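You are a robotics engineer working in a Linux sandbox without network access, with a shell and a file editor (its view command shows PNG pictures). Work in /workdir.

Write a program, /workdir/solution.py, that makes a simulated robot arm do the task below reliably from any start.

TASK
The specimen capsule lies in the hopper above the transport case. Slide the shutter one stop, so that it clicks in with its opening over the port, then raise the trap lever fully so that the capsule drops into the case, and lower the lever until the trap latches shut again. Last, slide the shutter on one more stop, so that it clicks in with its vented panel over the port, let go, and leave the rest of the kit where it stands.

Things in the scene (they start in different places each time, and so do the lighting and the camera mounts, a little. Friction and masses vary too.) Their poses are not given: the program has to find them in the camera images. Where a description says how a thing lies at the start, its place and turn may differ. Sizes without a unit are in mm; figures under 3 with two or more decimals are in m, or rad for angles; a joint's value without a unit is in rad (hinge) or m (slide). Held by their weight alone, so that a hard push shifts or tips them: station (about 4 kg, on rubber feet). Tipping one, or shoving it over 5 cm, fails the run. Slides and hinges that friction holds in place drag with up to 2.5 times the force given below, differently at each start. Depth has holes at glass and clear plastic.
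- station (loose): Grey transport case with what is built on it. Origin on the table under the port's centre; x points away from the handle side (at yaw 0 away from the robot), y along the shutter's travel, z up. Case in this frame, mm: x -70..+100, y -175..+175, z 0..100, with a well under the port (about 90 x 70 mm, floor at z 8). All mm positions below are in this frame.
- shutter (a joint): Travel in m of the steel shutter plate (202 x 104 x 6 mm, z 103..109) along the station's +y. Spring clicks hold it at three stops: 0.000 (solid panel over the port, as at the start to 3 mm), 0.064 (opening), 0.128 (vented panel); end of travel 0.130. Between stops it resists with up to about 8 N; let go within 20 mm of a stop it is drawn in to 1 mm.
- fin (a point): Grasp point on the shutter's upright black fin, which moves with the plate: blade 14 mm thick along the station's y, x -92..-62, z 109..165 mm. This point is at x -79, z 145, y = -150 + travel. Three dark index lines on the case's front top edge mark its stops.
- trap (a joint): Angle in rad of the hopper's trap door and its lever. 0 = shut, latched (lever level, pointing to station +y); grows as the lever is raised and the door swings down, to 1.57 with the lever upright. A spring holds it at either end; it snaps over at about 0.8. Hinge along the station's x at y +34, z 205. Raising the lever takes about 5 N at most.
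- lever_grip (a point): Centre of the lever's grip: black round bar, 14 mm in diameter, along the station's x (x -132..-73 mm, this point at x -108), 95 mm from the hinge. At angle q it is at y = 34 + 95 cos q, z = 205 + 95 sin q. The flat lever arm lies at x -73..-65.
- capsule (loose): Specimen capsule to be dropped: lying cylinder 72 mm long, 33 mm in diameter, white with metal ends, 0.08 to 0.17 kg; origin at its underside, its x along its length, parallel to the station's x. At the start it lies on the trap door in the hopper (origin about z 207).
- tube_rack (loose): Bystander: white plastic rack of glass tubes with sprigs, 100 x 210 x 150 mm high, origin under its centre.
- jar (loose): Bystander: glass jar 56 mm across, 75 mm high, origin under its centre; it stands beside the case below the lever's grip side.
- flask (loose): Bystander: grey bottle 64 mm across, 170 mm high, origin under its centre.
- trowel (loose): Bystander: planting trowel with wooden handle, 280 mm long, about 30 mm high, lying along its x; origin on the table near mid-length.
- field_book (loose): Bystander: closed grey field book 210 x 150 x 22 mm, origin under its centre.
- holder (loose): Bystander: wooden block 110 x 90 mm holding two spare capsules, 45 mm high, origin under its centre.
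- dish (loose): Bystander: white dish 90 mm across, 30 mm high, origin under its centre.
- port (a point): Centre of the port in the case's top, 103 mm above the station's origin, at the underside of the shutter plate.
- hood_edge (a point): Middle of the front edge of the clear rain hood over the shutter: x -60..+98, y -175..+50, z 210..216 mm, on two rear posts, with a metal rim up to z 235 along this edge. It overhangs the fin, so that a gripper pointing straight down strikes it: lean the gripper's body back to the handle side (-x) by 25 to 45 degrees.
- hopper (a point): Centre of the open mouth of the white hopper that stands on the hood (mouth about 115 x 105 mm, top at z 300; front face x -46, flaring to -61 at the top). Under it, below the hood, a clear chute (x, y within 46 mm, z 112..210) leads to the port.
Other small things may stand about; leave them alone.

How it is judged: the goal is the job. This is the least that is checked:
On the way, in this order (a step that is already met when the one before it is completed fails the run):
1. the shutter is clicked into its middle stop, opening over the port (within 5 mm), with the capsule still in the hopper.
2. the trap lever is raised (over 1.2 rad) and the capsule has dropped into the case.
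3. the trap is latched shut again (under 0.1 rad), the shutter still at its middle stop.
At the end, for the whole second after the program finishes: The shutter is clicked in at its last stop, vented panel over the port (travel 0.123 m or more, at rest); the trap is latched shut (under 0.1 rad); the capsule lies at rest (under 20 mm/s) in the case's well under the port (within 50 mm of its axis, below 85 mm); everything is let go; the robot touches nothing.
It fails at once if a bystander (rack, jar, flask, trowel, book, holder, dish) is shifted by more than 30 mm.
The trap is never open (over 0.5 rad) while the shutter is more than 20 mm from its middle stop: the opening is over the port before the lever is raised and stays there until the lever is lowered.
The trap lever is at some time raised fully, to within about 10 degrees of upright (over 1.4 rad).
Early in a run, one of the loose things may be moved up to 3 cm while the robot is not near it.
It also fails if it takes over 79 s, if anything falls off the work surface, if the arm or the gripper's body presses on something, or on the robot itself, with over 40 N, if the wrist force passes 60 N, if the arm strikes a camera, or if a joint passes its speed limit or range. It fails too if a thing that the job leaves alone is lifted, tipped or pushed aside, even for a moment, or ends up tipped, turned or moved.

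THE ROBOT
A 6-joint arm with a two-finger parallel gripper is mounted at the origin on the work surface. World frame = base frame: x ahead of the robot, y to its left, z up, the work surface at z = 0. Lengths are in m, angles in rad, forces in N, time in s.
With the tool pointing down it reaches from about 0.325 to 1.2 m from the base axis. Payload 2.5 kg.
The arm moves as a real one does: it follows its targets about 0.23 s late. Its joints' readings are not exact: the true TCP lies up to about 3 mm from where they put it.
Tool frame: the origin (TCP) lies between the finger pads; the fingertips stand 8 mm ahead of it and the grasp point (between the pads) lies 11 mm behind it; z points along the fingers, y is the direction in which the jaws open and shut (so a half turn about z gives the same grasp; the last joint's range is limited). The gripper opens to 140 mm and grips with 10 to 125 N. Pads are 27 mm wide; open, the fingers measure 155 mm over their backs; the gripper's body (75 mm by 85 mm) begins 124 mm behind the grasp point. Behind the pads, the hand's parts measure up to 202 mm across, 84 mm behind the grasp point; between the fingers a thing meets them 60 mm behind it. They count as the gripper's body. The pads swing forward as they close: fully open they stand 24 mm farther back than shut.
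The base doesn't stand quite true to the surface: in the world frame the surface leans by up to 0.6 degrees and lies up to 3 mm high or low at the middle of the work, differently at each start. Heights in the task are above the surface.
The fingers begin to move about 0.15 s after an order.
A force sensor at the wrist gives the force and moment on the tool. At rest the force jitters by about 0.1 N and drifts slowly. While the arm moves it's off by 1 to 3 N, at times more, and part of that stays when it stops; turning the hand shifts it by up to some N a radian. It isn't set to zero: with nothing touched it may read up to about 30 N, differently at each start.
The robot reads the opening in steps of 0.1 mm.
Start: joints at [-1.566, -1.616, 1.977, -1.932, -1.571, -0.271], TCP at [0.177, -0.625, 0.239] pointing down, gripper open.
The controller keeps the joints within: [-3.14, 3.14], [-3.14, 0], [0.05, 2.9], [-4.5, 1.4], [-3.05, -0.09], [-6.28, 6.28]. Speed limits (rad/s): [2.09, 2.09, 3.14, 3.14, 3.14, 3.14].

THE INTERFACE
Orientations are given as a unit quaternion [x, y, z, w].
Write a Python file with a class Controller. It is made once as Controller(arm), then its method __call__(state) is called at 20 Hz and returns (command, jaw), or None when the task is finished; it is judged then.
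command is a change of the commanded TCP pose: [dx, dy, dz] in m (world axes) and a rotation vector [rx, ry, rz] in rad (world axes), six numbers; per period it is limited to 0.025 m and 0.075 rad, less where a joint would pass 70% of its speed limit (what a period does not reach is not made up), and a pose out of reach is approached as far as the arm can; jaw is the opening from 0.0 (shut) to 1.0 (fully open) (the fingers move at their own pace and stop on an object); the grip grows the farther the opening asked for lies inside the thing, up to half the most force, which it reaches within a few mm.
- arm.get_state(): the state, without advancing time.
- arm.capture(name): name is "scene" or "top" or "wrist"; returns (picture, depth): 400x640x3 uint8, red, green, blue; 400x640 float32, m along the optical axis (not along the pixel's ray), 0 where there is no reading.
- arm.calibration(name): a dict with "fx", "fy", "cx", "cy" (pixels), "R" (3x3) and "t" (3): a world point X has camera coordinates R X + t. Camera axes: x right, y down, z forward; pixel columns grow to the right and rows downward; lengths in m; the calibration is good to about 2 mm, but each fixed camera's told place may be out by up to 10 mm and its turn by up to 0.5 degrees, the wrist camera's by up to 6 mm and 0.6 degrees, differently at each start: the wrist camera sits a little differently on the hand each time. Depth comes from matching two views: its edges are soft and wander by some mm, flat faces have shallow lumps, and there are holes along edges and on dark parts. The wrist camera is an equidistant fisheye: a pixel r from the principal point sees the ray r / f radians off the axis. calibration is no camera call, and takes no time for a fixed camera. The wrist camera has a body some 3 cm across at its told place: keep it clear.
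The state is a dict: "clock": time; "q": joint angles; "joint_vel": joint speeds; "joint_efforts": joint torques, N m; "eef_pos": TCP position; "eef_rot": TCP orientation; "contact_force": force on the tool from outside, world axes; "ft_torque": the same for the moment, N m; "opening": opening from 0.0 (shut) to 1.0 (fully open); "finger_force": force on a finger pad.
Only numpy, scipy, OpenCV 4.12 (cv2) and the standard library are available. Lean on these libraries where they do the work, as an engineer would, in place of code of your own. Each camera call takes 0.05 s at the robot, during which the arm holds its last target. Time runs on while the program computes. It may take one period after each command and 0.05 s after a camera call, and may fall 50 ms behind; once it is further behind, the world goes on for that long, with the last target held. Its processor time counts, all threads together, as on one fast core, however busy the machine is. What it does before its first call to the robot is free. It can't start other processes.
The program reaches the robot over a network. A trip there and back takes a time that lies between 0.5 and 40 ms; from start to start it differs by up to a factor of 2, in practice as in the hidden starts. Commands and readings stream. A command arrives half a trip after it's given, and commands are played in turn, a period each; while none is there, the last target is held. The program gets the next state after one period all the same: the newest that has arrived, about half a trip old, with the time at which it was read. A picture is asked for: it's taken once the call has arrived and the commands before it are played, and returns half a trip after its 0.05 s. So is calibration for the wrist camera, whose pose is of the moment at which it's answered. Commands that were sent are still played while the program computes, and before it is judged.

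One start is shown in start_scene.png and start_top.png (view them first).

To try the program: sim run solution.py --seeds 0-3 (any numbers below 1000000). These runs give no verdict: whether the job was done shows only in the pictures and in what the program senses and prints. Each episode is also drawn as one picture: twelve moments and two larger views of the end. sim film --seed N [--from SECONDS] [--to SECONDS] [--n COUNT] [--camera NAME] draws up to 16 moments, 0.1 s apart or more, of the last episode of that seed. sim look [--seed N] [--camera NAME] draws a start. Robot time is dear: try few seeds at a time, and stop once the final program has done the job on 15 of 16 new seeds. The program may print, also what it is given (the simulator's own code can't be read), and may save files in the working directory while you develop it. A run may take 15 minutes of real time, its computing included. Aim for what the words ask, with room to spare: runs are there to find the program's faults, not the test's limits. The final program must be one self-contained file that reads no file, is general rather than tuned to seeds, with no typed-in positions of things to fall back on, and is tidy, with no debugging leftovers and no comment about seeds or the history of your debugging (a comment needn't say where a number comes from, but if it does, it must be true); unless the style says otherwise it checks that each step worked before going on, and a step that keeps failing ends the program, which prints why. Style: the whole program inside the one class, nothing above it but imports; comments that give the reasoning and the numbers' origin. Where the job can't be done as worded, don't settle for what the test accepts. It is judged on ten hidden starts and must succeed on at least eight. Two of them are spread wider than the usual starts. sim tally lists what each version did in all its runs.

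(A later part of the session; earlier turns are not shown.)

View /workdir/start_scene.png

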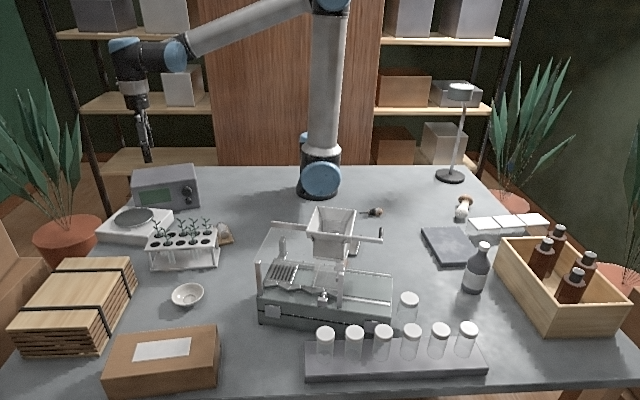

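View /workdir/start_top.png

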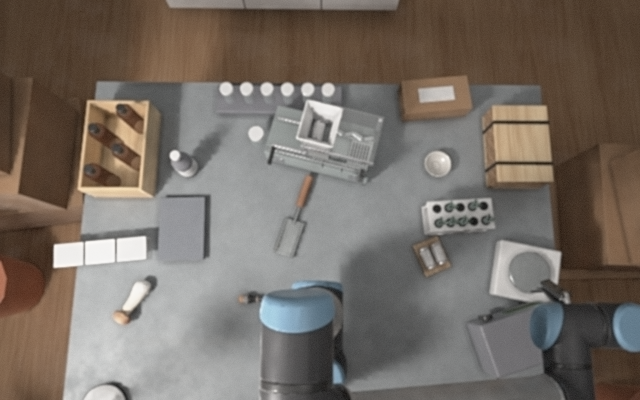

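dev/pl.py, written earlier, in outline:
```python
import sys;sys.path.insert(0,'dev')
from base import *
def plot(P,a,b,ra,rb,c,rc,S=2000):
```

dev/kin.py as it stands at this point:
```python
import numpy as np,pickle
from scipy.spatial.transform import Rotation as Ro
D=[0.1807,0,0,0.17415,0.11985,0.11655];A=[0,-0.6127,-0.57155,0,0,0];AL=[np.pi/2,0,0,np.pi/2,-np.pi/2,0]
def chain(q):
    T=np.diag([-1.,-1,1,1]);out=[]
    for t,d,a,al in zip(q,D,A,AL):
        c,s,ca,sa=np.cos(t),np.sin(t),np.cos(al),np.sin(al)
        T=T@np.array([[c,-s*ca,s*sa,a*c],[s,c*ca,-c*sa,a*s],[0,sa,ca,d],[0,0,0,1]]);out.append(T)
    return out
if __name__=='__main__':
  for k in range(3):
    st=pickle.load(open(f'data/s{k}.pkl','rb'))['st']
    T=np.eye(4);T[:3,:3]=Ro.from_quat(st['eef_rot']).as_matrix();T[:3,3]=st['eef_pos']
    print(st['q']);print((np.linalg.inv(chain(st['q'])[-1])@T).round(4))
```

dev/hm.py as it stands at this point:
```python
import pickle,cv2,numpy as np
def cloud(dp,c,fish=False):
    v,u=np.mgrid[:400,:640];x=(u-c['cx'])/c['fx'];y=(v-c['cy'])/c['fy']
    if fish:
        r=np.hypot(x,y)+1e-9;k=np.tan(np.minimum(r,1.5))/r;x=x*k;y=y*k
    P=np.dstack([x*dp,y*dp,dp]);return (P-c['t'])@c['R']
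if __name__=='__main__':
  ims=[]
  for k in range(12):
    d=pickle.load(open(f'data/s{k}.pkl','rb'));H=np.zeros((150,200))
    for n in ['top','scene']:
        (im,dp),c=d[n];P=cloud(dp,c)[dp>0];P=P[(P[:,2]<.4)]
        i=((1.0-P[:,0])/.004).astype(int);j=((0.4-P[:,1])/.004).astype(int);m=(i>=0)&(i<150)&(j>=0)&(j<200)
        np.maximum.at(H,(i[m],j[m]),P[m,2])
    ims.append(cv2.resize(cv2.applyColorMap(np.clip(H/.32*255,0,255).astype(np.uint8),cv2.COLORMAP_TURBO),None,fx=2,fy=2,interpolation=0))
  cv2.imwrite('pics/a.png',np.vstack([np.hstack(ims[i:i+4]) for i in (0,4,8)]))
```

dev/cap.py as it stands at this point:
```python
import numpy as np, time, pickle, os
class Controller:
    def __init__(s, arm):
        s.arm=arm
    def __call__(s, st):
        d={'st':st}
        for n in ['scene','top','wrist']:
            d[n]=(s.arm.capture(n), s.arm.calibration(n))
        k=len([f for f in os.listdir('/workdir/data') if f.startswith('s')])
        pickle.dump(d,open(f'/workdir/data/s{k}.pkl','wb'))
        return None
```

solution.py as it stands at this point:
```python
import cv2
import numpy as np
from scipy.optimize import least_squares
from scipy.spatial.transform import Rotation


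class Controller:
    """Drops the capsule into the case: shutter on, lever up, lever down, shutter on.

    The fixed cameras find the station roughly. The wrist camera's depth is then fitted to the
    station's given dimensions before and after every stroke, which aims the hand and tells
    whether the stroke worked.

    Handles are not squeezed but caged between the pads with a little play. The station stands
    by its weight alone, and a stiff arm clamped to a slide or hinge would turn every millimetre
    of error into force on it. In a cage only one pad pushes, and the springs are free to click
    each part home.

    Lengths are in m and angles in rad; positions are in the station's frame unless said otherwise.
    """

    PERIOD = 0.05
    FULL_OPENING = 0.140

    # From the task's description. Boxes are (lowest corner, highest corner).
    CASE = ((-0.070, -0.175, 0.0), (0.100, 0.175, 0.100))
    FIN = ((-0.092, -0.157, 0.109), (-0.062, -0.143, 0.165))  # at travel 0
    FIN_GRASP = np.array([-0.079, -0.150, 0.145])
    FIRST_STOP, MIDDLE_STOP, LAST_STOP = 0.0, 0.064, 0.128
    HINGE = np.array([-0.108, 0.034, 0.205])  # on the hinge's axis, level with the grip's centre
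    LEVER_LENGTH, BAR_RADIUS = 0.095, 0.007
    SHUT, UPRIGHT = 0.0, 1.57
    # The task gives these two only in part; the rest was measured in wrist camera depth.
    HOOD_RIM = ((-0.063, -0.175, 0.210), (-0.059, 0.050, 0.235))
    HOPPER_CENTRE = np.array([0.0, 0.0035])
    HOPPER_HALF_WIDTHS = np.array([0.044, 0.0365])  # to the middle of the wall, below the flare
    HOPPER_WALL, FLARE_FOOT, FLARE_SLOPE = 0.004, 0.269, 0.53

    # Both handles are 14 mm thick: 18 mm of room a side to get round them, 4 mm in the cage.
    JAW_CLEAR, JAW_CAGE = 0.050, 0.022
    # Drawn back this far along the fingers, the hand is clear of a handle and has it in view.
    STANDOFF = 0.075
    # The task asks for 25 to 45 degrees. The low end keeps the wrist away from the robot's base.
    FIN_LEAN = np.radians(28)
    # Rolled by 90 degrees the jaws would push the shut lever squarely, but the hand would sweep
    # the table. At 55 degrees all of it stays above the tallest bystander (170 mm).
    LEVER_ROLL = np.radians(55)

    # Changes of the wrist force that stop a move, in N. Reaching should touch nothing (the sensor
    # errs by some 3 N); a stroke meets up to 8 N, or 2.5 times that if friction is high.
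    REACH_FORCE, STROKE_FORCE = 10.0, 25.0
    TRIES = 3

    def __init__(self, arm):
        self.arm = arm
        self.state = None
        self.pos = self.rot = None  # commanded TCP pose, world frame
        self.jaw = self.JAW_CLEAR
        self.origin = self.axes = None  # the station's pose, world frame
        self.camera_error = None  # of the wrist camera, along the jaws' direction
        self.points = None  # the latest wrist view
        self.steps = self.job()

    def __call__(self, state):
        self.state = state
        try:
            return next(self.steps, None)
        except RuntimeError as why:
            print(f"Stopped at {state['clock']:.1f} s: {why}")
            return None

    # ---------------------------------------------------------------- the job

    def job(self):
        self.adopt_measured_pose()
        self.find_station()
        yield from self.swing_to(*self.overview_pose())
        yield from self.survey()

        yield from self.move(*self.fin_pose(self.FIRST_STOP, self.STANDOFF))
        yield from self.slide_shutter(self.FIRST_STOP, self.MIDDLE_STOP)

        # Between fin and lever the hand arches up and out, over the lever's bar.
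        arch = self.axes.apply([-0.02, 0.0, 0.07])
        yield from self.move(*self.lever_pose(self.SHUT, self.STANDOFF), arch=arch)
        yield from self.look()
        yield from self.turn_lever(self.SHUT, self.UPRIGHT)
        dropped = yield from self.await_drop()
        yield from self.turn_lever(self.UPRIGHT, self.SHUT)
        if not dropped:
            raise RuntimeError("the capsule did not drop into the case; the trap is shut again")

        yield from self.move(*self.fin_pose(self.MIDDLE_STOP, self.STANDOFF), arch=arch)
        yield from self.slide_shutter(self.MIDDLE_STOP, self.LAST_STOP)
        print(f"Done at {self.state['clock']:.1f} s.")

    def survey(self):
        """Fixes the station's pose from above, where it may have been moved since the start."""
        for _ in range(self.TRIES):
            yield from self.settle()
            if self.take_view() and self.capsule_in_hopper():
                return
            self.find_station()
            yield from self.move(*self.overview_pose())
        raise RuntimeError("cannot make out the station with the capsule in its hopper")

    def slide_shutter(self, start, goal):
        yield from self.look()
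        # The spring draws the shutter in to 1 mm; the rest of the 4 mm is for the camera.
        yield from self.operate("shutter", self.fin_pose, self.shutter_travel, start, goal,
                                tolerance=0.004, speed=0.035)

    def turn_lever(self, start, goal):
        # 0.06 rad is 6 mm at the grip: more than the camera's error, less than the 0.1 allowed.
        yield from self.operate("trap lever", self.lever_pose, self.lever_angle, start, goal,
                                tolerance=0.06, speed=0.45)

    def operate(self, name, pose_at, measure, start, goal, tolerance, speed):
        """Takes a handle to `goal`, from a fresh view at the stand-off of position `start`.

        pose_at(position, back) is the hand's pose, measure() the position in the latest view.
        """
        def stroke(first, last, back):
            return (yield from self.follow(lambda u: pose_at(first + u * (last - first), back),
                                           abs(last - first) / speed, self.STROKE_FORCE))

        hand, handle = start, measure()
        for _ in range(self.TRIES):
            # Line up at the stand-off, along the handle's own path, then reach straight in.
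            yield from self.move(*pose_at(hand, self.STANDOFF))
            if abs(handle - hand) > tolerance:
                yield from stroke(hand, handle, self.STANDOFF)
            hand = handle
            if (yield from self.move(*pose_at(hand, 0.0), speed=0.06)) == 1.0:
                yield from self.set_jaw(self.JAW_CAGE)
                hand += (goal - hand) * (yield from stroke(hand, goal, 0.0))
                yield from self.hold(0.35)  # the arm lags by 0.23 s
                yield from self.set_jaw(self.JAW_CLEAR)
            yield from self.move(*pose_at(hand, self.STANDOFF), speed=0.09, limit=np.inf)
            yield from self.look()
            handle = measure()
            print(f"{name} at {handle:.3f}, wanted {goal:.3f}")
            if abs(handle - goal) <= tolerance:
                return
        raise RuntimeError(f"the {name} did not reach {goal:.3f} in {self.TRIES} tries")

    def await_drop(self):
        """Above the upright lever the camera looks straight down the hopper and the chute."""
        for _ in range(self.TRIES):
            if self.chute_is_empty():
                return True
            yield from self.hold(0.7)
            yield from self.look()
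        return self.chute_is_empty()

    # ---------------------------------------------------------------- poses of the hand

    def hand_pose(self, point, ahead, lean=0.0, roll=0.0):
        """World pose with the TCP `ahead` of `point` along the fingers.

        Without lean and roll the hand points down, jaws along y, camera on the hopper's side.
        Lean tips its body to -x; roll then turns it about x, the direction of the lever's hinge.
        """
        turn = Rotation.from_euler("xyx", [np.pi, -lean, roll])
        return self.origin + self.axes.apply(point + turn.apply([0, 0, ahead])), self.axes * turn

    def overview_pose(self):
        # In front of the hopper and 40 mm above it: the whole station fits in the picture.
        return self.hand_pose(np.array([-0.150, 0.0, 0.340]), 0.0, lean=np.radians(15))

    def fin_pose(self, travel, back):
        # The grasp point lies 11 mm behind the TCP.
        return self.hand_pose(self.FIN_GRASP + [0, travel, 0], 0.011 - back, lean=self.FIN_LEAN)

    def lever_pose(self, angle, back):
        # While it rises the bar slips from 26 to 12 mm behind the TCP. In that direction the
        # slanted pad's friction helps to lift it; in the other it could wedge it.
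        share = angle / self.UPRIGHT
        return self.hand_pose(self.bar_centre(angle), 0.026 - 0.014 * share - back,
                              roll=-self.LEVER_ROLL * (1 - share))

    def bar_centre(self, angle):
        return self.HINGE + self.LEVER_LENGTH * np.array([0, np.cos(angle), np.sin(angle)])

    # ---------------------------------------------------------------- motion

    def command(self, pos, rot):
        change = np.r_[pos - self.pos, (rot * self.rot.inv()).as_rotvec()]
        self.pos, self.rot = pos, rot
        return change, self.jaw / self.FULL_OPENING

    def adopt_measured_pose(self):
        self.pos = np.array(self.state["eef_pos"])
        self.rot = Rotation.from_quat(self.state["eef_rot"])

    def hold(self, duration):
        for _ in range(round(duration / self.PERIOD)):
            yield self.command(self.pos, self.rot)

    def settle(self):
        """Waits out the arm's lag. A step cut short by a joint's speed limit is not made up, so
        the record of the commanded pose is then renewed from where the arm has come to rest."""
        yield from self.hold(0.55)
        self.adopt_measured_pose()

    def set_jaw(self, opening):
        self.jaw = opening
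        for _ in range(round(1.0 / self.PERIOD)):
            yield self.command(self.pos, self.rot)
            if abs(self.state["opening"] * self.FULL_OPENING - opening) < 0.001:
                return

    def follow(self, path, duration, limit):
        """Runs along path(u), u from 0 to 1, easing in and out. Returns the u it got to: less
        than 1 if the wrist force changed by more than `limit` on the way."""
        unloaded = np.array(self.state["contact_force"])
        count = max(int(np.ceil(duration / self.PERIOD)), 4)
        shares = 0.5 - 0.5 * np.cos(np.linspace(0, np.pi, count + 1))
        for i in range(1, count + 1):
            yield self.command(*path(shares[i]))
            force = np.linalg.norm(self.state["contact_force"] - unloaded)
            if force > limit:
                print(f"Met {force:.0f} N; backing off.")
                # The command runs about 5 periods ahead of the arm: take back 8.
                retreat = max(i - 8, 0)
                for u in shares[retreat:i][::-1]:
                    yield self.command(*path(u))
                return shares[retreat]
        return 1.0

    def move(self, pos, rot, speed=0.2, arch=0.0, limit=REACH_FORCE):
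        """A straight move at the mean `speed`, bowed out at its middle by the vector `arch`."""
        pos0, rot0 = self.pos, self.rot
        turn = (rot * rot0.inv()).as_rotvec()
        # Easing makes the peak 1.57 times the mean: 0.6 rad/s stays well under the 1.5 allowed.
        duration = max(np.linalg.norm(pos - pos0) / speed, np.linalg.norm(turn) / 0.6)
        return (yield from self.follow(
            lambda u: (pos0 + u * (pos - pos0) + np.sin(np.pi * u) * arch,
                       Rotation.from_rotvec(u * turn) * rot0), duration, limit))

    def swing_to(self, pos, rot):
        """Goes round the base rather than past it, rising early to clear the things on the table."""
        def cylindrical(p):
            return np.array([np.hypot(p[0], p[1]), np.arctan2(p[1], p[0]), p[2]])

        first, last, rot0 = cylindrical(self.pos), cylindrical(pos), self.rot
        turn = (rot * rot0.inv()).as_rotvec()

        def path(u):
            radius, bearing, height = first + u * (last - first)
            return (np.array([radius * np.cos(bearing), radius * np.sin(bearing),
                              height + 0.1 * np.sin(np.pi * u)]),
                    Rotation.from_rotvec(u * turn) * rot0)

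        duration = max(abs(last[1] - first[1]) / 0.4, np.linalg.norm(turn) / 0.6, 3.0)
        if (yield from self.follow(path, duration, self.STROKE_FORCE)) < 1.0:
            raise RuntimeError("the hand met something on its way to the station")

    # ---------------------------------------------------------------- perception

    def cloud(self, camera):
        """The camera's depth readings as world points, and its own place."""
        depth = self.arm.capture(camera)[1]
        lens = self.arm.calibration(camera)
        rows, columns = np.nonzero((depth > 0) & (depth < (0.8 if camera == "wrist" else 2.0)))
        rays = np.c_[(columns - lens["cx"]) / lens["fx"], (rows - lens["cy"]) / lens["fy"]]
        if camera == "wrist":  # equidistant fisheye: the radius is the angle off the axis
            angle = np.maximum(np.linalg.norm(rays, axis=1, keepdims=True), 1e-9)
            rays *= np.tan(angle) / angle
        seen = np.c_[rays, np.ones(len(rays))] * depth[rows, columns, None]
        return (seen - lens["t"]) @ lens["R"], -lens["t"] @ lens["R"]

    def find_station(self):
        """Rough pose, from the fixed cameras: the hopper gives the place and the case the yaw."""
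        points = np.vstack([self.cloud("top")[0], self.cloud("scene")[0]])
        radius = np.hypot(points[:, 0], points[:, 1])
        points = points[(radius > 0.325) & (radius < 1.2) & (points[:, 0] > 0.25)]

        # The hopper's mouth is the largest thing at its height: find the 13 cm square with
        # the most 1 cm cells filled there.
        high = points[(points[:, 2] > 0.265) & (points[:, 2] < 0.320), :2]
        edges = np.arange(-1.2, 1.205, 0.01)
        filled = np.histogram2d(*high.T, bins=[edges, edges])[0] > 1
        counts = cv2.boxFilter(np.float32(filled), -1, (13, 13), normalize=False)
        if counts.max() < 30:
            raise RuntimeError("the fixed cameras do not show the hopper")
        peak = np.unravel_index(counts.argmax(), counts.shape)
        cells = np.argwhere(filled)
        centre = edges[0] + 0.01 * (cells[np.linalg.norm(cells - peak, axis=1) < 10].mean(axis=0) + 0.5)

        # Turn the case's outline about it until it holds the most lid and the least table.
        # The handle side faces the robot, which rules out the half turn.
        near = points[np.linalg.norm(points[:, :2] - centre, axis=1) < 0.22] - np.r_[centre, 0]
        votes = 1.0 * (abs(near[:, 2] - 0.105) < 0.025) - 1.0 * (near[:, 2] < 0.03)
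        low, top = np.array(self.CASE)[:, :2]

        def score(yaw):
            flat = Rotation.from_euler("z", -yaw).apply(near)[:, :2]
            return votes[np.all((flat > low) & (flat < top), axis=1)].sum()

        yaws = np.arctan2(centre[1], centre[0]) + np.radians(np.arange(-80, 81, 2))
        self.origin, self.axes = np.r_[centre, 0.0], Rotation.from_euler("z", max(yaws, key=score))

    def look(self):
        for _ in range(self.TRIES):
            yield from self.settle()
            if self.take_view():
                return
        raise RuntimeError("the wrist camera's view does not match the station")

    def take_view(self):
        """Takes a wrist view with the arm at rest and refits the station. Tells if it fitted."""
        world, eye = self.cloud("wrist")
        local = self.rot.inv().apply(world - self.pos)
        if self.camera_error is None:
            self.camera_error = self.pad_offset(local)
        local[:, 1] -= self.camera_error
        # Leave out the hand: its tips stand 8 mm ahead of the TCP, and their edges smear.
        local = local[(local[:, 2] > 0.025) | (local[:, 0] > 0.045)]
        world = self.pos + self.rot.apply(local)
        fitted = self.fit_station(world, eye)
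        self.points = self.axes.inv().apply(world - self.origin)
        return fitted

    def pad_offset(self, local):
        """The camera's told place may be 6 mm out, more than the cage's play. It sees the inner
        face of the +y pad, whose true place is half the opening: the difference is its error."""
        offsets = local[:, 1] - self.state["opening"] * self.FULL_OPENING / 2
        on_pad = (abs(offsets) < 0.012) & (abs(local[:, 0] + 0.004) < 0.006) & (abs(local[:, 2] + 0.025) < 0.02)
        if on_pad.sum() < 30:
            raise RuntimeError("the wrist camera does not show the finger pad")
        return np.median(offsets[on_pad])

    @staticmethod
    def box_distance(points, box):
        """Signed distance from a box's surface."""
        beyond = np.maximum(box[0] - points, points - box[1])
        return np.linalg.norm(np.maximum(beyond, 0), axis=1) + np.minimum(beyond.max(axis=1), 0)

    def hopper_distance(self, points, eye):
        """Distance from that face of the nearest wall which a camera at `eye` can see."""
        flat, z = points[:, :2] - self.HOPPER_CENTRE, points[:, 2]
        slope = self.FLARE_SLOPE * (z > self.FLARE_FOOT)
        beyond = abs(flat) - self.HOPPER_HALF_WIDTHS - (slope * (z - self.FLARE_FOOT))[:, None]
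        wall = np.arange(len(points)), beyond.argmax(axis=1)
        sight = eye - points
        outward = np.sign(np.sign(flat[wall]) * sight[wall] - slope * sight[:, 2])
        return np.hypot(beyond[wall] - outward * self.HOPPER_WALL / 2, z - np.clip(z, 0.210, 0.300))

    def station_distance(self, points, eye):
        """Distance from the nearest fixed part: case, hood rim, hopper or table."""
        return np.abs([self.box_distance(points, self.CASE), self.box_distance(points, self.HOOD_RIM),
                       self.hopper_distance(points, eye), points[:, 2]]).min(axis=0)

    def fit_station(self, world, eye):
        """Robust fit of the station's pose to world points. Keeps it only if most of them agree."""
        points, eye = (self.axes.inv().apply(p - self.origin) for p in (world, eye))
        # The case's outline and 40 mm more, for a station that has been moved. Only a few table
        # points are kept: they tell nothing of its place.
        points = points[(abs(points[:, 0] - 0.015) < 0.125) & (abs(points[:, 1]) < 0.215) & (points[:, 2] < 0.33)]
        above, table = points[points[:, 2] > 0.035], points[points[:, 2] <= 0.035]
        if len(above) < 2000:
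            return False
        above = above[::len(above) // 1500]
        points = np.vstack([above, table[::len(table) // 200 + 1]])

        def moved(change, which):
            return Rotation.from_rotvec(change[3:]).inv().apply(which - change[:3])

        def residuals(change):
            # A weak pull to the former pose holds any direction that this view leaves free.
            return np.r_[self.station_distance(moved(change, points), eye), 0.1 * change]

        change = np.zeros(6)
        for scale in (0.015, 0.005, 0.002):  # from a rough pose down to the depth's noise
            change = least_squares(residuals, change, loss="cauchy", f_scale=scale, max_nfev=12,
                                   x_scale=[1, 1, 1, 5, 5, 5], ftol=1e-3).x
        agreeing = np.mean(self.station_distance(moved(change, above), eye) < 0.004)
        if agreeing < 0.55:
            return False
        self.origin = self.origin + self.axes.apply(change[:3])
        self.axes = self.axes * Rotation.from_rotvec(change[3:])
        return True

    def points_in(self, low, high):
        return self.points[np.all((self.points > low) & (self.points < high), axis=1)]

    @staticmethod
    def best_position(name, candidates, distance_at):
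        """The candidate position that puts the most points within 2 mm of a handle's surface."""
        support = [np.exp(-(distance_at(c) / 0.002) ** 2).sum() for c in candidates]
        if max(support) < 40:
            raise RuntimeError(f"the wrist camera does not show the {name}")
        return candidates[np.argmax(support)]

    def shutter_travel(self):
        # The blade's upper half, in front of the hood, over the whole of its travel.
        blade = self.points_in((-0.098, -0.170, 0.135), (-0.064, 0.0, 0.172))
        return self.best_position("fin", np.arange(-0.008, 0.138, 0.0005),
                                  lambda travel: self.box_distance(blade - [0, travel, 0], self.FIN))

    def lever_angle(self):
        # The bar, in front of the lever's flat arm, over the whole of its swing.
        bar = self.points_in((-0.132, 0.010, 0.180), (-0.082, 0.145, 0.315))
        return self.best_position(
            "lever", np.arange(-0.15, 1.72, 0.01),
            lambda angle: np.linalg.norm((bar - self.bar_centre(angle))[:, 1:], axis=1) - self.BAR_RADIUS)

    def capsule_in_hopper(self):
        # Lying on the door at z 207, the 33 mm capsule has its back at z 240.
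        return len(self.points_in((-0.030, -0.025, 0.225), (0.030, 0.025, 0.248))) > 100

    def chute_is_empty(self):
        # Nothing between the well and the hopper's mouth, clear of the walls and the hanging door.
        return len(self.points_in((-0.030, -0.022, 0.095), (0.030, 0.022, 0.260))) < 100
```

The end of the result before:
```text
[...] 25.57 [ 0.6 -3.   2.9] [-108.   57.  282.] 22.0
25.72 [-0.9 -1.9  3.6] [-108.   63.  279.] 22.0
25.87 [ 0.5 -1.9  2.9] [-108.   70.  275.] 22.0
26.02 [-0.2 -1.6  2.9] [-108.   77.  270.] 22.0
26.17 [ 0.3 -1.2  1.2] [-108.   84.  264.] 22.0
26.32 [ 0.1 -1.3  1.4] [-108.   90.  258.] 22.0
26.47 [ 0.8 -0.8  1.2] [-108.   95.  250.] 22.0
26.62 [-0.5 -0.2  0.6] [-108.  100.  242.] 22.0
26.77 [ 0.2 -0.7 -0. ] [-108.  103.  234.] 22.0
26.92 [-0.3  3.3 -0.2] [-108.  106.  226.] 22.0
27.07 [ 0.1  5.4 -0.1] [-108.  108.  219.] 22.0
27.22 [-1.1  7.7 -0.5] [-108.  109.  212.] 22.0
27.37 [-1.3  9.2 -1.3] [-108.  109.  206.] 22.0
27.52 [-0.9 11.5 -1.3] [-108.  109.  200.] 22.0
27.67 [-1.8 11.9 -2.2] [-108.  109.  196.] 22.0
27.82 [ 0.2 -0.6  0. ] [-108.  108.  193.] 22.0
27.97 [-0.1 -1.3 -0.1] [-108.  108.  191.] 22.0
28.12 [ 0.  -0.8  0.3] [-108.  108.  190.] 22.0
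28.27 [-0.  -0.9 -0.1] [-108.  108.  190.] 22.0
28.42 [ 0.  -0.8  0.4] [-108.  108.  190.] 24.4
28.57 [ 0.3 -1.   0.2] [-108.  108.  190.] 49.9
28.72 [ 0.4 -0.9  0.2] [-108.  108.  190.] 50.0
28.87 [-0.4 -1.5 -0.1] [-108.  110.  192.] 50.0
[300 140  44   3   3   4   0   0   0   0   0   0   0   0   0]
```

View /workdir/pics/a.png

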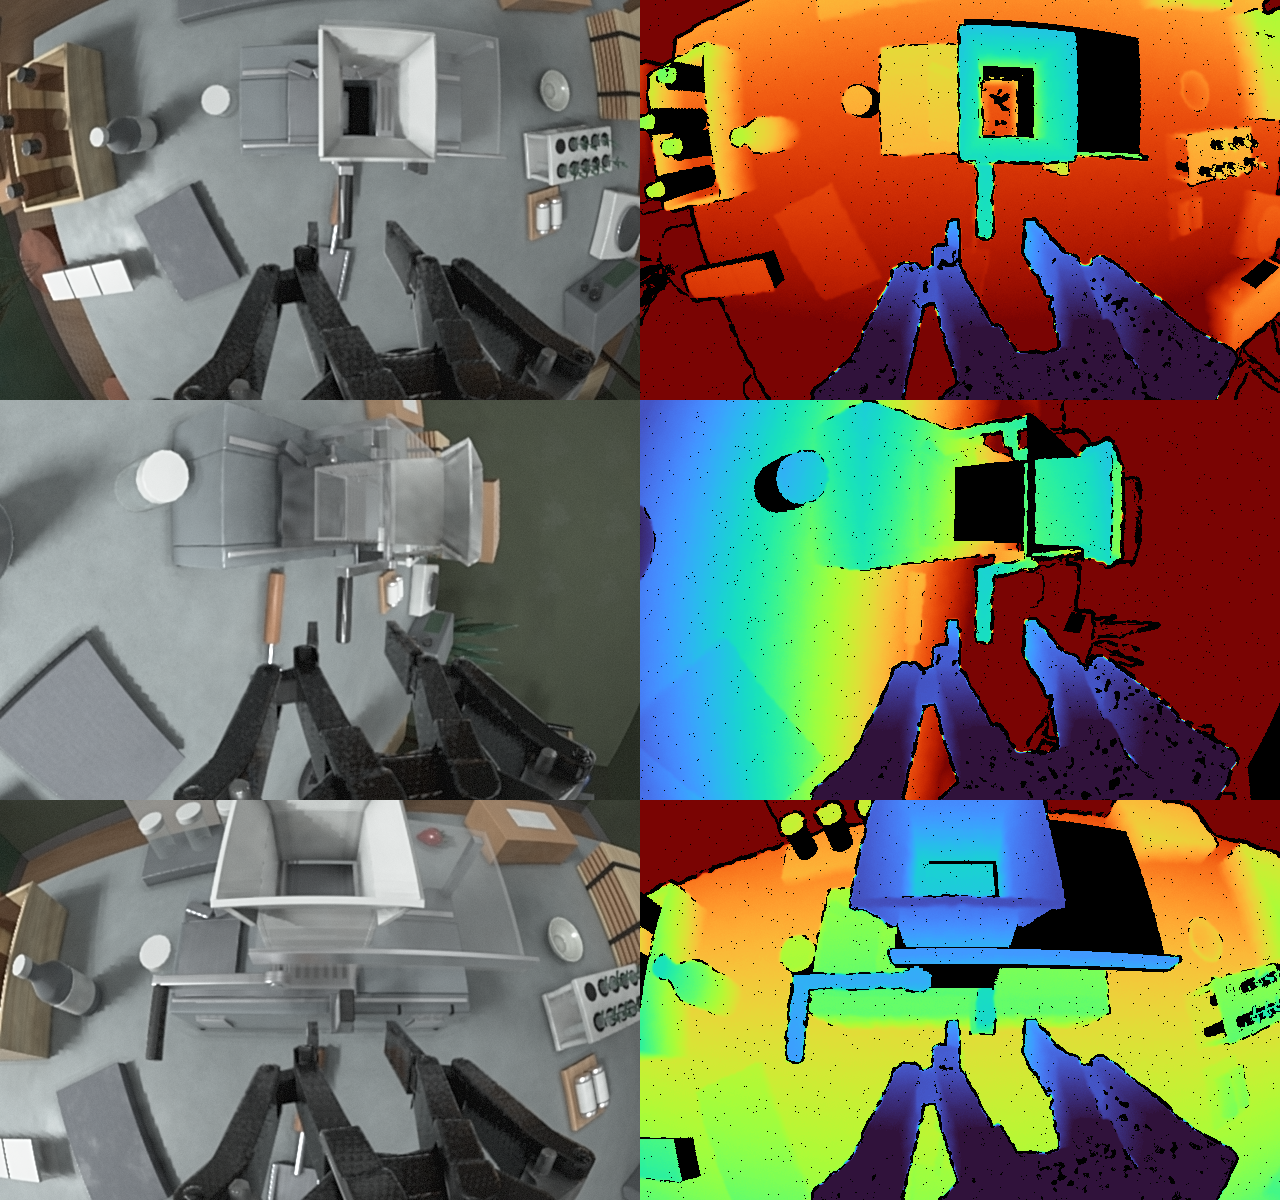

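```bash
cd /workdir; cat > dev/well.py <<'E'
import sys;sys.path.insert(0,'dev')
from pl import *
rows=[]
for f in sys.argv[1:]:
    tr,V=pickle.load(open(f,'rb'));im,dp=V[4][0];P=V[4][5];P=P[(abs(P[:,0])<.06)&(abs(P[:,1])<.05)&(P[:,2]<.15)]
    z=cv2.resize((255*(im[50:150,310:410,::-1]/255)**.4).astype(np.uint8),(400,400),interpolation=0)
    rows.append(np.hstack([z]+[x[:400,:399] for x in(plot(P,1,0,(-.067,.067),(-.067,.067),2,(0,.06),3000),plot(P,1,2,(-.067,.067),(-.01,.124),0,(-.05,.05),3000),plot(P,0,2,(-.067,.067),(-.01,.124),1,(-.05,.05),3000))]))
cv2.imwrite('pics/a.png',np.vstack(rows))
E
python3 dev/well.py data/r_*.pkl; sim film --seed 0 --from 17.6 --to 19.4 --n 12 --camera wrist
```

View /workdir/pics/a.png

```text
picture: /workdir/pics/part_0_0.png
```

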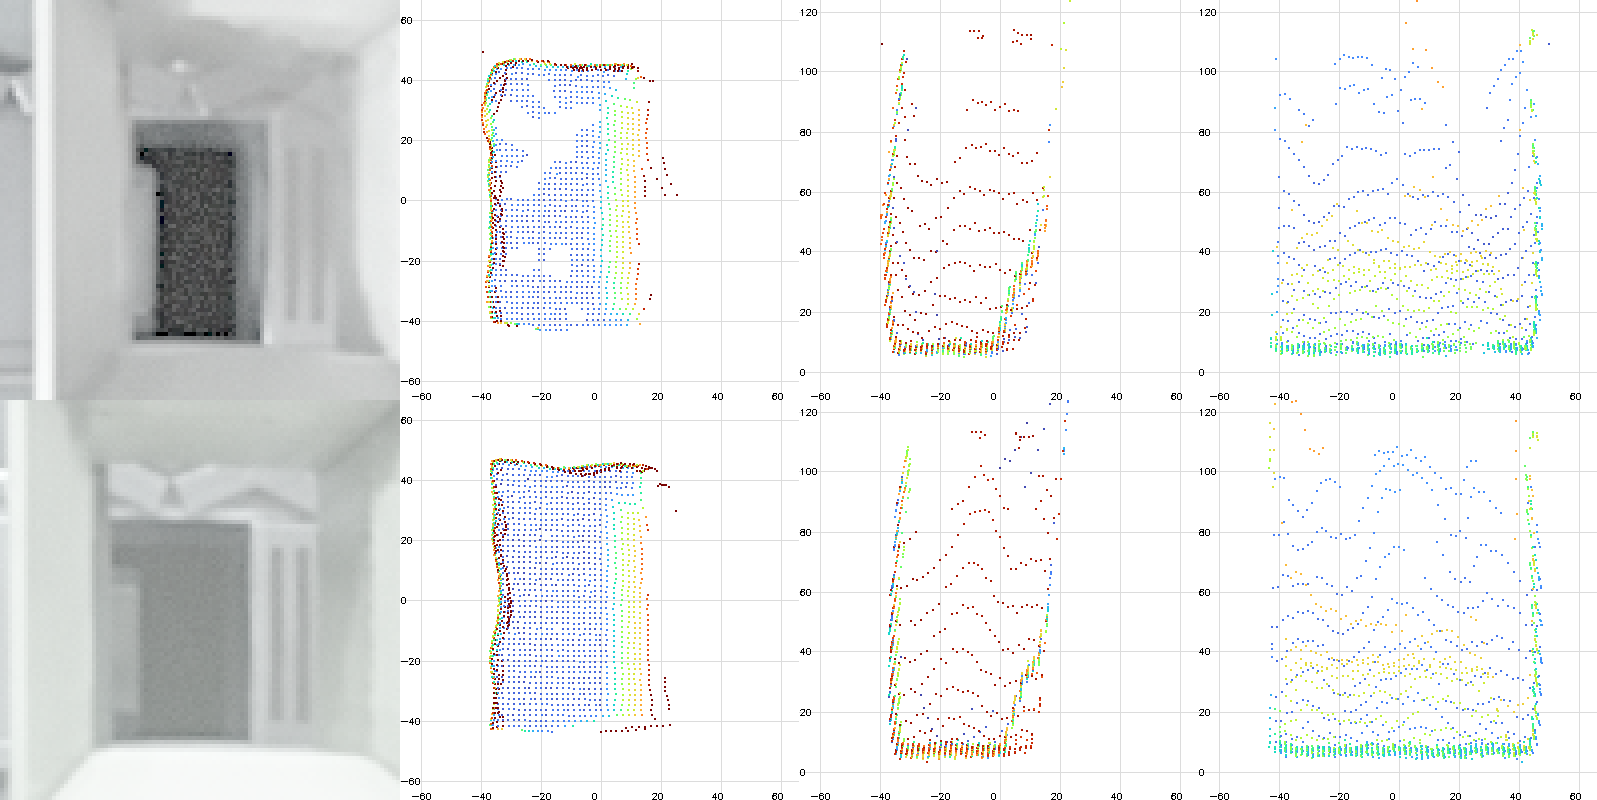

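```bash
cd /workdir; python3 - <<'E'
s=open('solution.py').read()
def rep(a,b):
    global s
    assert s.count(a)==1,a
    s=s.replace(a,b)
a=s.index("    def turn_lever");b=s.index("    # ---------------------------------------------------------------- poses")
s=s[:a]+'''    def turn_lever(self, start, goal):
        # 0.06 rad is 6 mm at the grip: more than the camera's error, less than the 0.1 allowed.
        # Where the pad meets the bar's path at a slant, friction towards the fingertips could
        # wedge the bar against its hinge. Drawing back 14 mm over the stroke reverses it.
        yield from self.operate("trap lever", self.lever_pose, self.lever_angle, start, goal,
                                tolerance=0.06, speed=0.45, draw_back=0.014)

    def operate(self, name, pose_at, measure, start, goal, tolerance, speed, draw_back=0.0):
        """Takes a handle to `goal`, beginning near the stand-off of position `start`.

        pose_at(position, back) is the hand's pose, drawn `back` along the fingers;
        measure() is the handle's position in the latest view.
        """
        def sweep(first, last, back, more_back):
            def path(u):
                return pose_at(first + u * (last - first), back + u * more_back)
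            return (yield from self.follow(path, abs(last - first) / speed, self.STROKE_FORCE))

        yield from self.look()
        hand, handle = start, measure()
        for _ in range(self.TRIES):
            # Line up at the stand-off, along the handle's own path, then reach straight in.
            yield from self.move(*pose_at(hand, self.STANDOFF))
            if abs(handle - hand) > tolerance:
                yield from sweep(hand, handle, self.STANDOFF, 0.0)
            hand = handle
            if (yield from self.move(*pose_at(hand, 0.0), speed=0.06)) == 1.0:
                yield from self.hold(self.LAG)
                yield from self.set_jaw(self.JAW_CAGE)
                hand += (goal - hand) * (yield from sweep(hand, goal, 0.0, draw_back))
                yield from self.hold(self.LAG)
                yield from self.set_jaw(self.JAW_CLEAR)
            # Backing out only relieves a contact, so no change of force stops it.
            yield from self.move(*pose_at(hand, self.STANDOFF), speed=0.09, limit=np.inf)
            yield from self.look()
            handle = measure()
            print(f"{name} at {handle:.3f}, wanted {goal:.3f}")
            if abs(handle - goal) <= tolerance:
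                return
        raise RuntimeError(f"the {name} did not reach {goal:.3f} in {self.TRIES} tries")

    def await_drop(self):
        """Looks down through the open trap and tells whether the capsule lies in the well."""
        yield from self.travel(*self.well_pose())
        for _ in range(self.TRIES):
            yield from self.look()
            if self.capsule_in_well():
                return True
        return False

'''+s[b:]
a=s.index("        yield from self.move(*self.fin_pose(self.FIRST_STOP");b=s.index('        print(f"Done')
s=s[:a]+'''        yield from self.travel(*self.fin_pose(self.FIRST_STOP, self.STANDOFF))
        yield from self.slide_shutter(self.FIRST_STOP, self.MIDDLE_STOP)

        # Between fin and lever the hand arches up and out, over the lever's bar.
        arch = self.axes.apply([-0.02, 0.0, 0.07])
        yield from self.travel(*self.lever_pose(self.SHUT, self.STANDOFF), arch=arch)
        yield from self.turn_lever(self.SHUT, self.UPRIGHT)
        dropped = yield from self.await_drop()
        yield from self.travel(*self.lever_pose(self.UPRIGHT, self.STANDOFF))
        yield from self.turn_lever(self.UPRIGHT, self.SHUT)
        if not dropped:
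            raise RuntimeError("the capsule is not seen in the case; the trap is shut again")

        yield from self.travel(*self.fin_pose(self.MIDDLE_STOP, self.STANDOFF), arch=arch)
        yield from self.slide_shutter(self.MIDDLE_STOP, self.LAST_STOP)
'''+s[b:]
rep('''    def slide_shutter(self, start, goal):
        yield from self.look()
''','''    def slide_shutter(self, start, goal):
''')
rep("            yield from self.move(*self.overview_pose())","            yield from self.travel(*self.overview_pose())")
a=s.index("        # While it rises the bar");b=s.index("    def bar_centre")
s=s[:a]+'''        # The bar starts 26 mm behind the TCP, which leaves pad for it to slip along. The hand
        # rolls with the lever, until it stands straight over the upright bar.
        return self.hand_pose(self.bar_centre(angle), 0.026 - back,
                              roll=-self.LEVER_ROLL * (1 - angle / self.UPRIGHT))

'''+s[b:]
rep('''    def fin_pose(''','''    def well_pose(self):
        # By its calibration the camera sits 74 mm to +x and 26 mm to +y of the TCP here, which
        # puts it over the hopper's throat. The fingertips stay 35 mm above the upright bar.
        return self.hand_pose(np.array([-0.100, -0.026, 0.350]), 0.0)

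    def fin_pose(''')
rep('''    def swing_to(''','''    def travel(self, pos, rot, arch=0.0):
        """A move through free space. The sensor errs more at this speed, hence the wider limit."""
        if (yield from self.move(pos, rot, arch=arch, limit=self.STROKE_FORCE)) < 1.0:
            raise RuntimeError("the hand met something between two steps")

    def swing_to(''')
a=s.index("    def chute_is_empty")
s=s[:a]+'''    def capsule_in_well(self):
        # The floor is at z 8, so a lying capsule has its back at z 41. The box keeps clear of
        # the well's walls, whose depth smears inwards.
        return len(self.points_in((-0.030, -0.026, 0.028), (0.030, 0.026, 0.085))) > 150
'''
rep("    PERIOD = 0.05\n","    PERIOD = 0.05\n    LAG = 0.3  # the arm follows about 0.23 s late, and the network adds up to 0.04 s\n")
rep("yield from self.hold(0.55)","yield from self.hold(2 * self.LAG)")
open('solution.py','w').write(s)
E
cat > dev/reach.py <<'E'
import sys;sys.path.insert(0,'.');sys.path.insert(0,'dev')
import pickle,numpy as np,io,contextlib
from solution import *
from kin import chain
from hm import cloud
from scipy.spatial import cKDTree
TT=np.array([[0,1,0,0],[-1,0,0,0],[0,0,1,.2351],[0,0,0,1.]])
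obs=[]
for k in range(12):
    d=pickle.load(open(f'data/s{k}.pkl','rb'))
    import cv2
    for n in('top','scene'):
        dp=d[n][0][1];ok=(cv2.dilate(dp,np.ones((3,3)))-cv2.erode(dp,np.ones((3,3)))<.03)&(dp>0)
        P=cloud(dp,d[n][1])[ok];P=P[(P[:,2]>.1)&(P[:,2]<.9)&(P[:,1]>.42)&(P[:,1]<1)&(P[:,0]>-.3)&(P[:,0]<1.1)];obs.append(P)
obs=np.vstack(obs);print('tall',np.percentile(obs[obs[:,2]>.25],[2,50,98],axis=0).round(2));tree=cKDTree(obs[::3])
class Fake(Controller):
    def find_station(s): s.origin,s.axes=s.tru
    def take_view(s): return True
    def capsule_in_hopper(s): return True
    def capsule_in_well(s): return True
    def shutter_travel(s): return next(s.a)
    def lever_angle(s): return next(s.b)
def seg(a,b,n=8): return a+np.linspace(0,1,n)[:,None]*(b-a)
def run(r,b,y):
    c=Fake(None);c.tru=(np.array([r*np.cos(b),r*np.sin(b),0]),Rotation.from_euler('z',b+y));c.a=iter([0,.064,.064,.128]);c.b=iter([0,1.57,1.57,0])
    q=np.array([-1.566,-1.616,1.977,-1.932,-1.571,-.271]);Q=[q];o=1;md=9;ms=9
    while 1:
        Ts=chain(q);T=Ts[-1]@TT
        with contextlib.redirect_stdout(io.StringIO()):
            out=c(dict(clock=0,eef_pos=T[:3,3],eef_rot=Rotation.from_matrix(T[:3,:3]).as_quat(),contact_force=np.zeros(3),opening=o))
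        if out is None: break
        o=out[1];assert np.linalg.norm(out[0][:3])<.025 and np.linalg.norm(out[0][3:])<.075
        for _ in range(2):
            Ts=chain(q);T=Ts[-1]@TT;F=[np.eye(4)]+Ts[:5]
            J=np.array([np.r_[np.cross(f[:3,2],T[:3,3]-f[:3,3]),f[:3,2]] for f in F]).T
            q=q+np.linalg.solve(J,np.r_[c.pos-T[:3,3],(c.rot*Rotation.from_matrix(T[:3,:3]).inv()).as_rotvec()])
        Q.append(q)
        if len(Q)%6==0:
            p=[t[:3,3] for t in Ts];z=Ts[0][:3,2]
            wrist=np.vstack([seg(p[2],p[3]),seg(p[3],p[4]),seg(p[4],p[5]+.1*T[:3,2])]);fore=seg(p[1]+.039*z,p[2]+.039*z,14)
            md=min(md,tree.query(np.vstack([wrist,fore]))[0].min()-.06)
            up=np.vstack([seg(p[0]+.176*z,p[1]+.176*z,14),seg(p[0]*0,p[0])]);ms=min(ms,np.linalg.norm(up[:,None]-wrist,axis=2).min()-.14)
    Q=np.array(Q);v=(abs(np.diff(Q,axis=0))*20/[2.09,2.09,3.14,3.14,3.14,3.14]).max()
    lo=np.array([-3.14,-3.14,.05,-4.5,-3.05,-6.28]);hi=np.array([3.14,0,2.9,1.4,-.09,6.28]);m=np.minimum(Q.min(0)-lo,hi-Q.max(0))
    print(r,round(np.degrees(b)),round(np.degrees(y)),'T',len(Q)/20,'speed %.2f margin %.2f (j%d) obst %.2f self %.2f'%(v,m.min(),m.argmin()+1,md,ms))
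for r in(.52,.56,.6,.8):
  for b in(-20,22):
    for y in(-40,0,40):
        try: run(r,np.radians(b),np.radians(y))
        except AssertionError: print(r,b,y,'step limit')
E
OMP_NUM_THREADS=1 python3 dev/reach.py
```

```text
tall [[-0.06  0.55  0.41]
 [-0.04  0.58  0.45]
 [-0.02  0.63  0.46]]
0.52 -20 -40 T 36.95 speed 0.47 margin 0.12 (j3) obst 0.16 self 0.06
0.52 -20 0 T 36.95 speed 0.97 margin 0.17 (j3) obst 0.04 self 0.09
0.52 -20 40 T 36.95 speed 1.25 margin 0.10 (j3) obst 0.05 self 0.05
0.52 22 -40 T 38.7 speed 0.47 margin 0.12 (j3) obst 0.13 self 0.06
0.52 22 0 T 38.1 speed 0.97 margin 0.17 (j3) obst 0.13 self 0.09
0.52 22 40 T 37.95 speed 1.25 margin 0.10 (j3) obst 0.18 self 0.05
0.56 -20 -40 T 36.95 speed 0.45 margin 0.16 (j3) obst 0.24 self 0.08
0.56 -20 0 T 36.95 speed 0.81 margin 0.21 (j3) obst 0.15 self 0.11
0.56 -20 40 T 36.95 speed 0.96 margin 0.13 (j3) obst 0.17 self 0.07
0.56 22 -40 T 38.65 speed 0.45 margin 0.16 (j3) obst 0.10 self 0.08
0.56 22 0 T 38.1 speed 0.81 margin 0.21 (j3) obst 0.16 self 0.11
0.56 22 40 T 37.95 speed 0.96 margin 0.13 (j3) obst 0.18 self 0.07
0.6 -20 -40 T 36.95 speed 0.44 margin 0.21 (j3) obst 0.31 self 0.11
0.6 -20 0 T 36.95 speed 0.70 margin 0.27 (j3) obst 0.24 self 0.14
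0.6 -20 40 T 36.85 speed 0.79 margin 0.18 (j3) obst 0.25 self 0.09
0.6 22 -40 T 38.6 speed 0.44 margin 0.21 (j3) obst 0.07 self 0.11
0.6 22 0 T 38.1 speed 0.70 margin 0.27 (j3) obst 0.18 self 0.14
0.6 22 40 T 37.95 speed 0.79 margin 0.18 (j3) obst 0.18 self 0.09
0.8 -20 -40 T 36.85 speed 0.49 margin 0.52 (j3) obst 0.46 self 0.25
0.8 -20 0 T 36.95 speed 0.43 margin 0.58 (j5) obst 0.31 self 0.28
0.8 -20 40 T 36.9 speed 0.44 margin 0.47 (j3) obst 0.35 self 0.24
0.8 22 -40 T 38.45 speed 0.49 margin 0.52 (j3) obst 0.03 self 0.25
0.8 22 0 T 38.1 speed 0.43 margin 0.58 (j5) obst 0.04 self 0.28
0.8 22 40 T 37.9 speed 0.44 margin 0.47 (j3) obst 0.13 self 0.24
```

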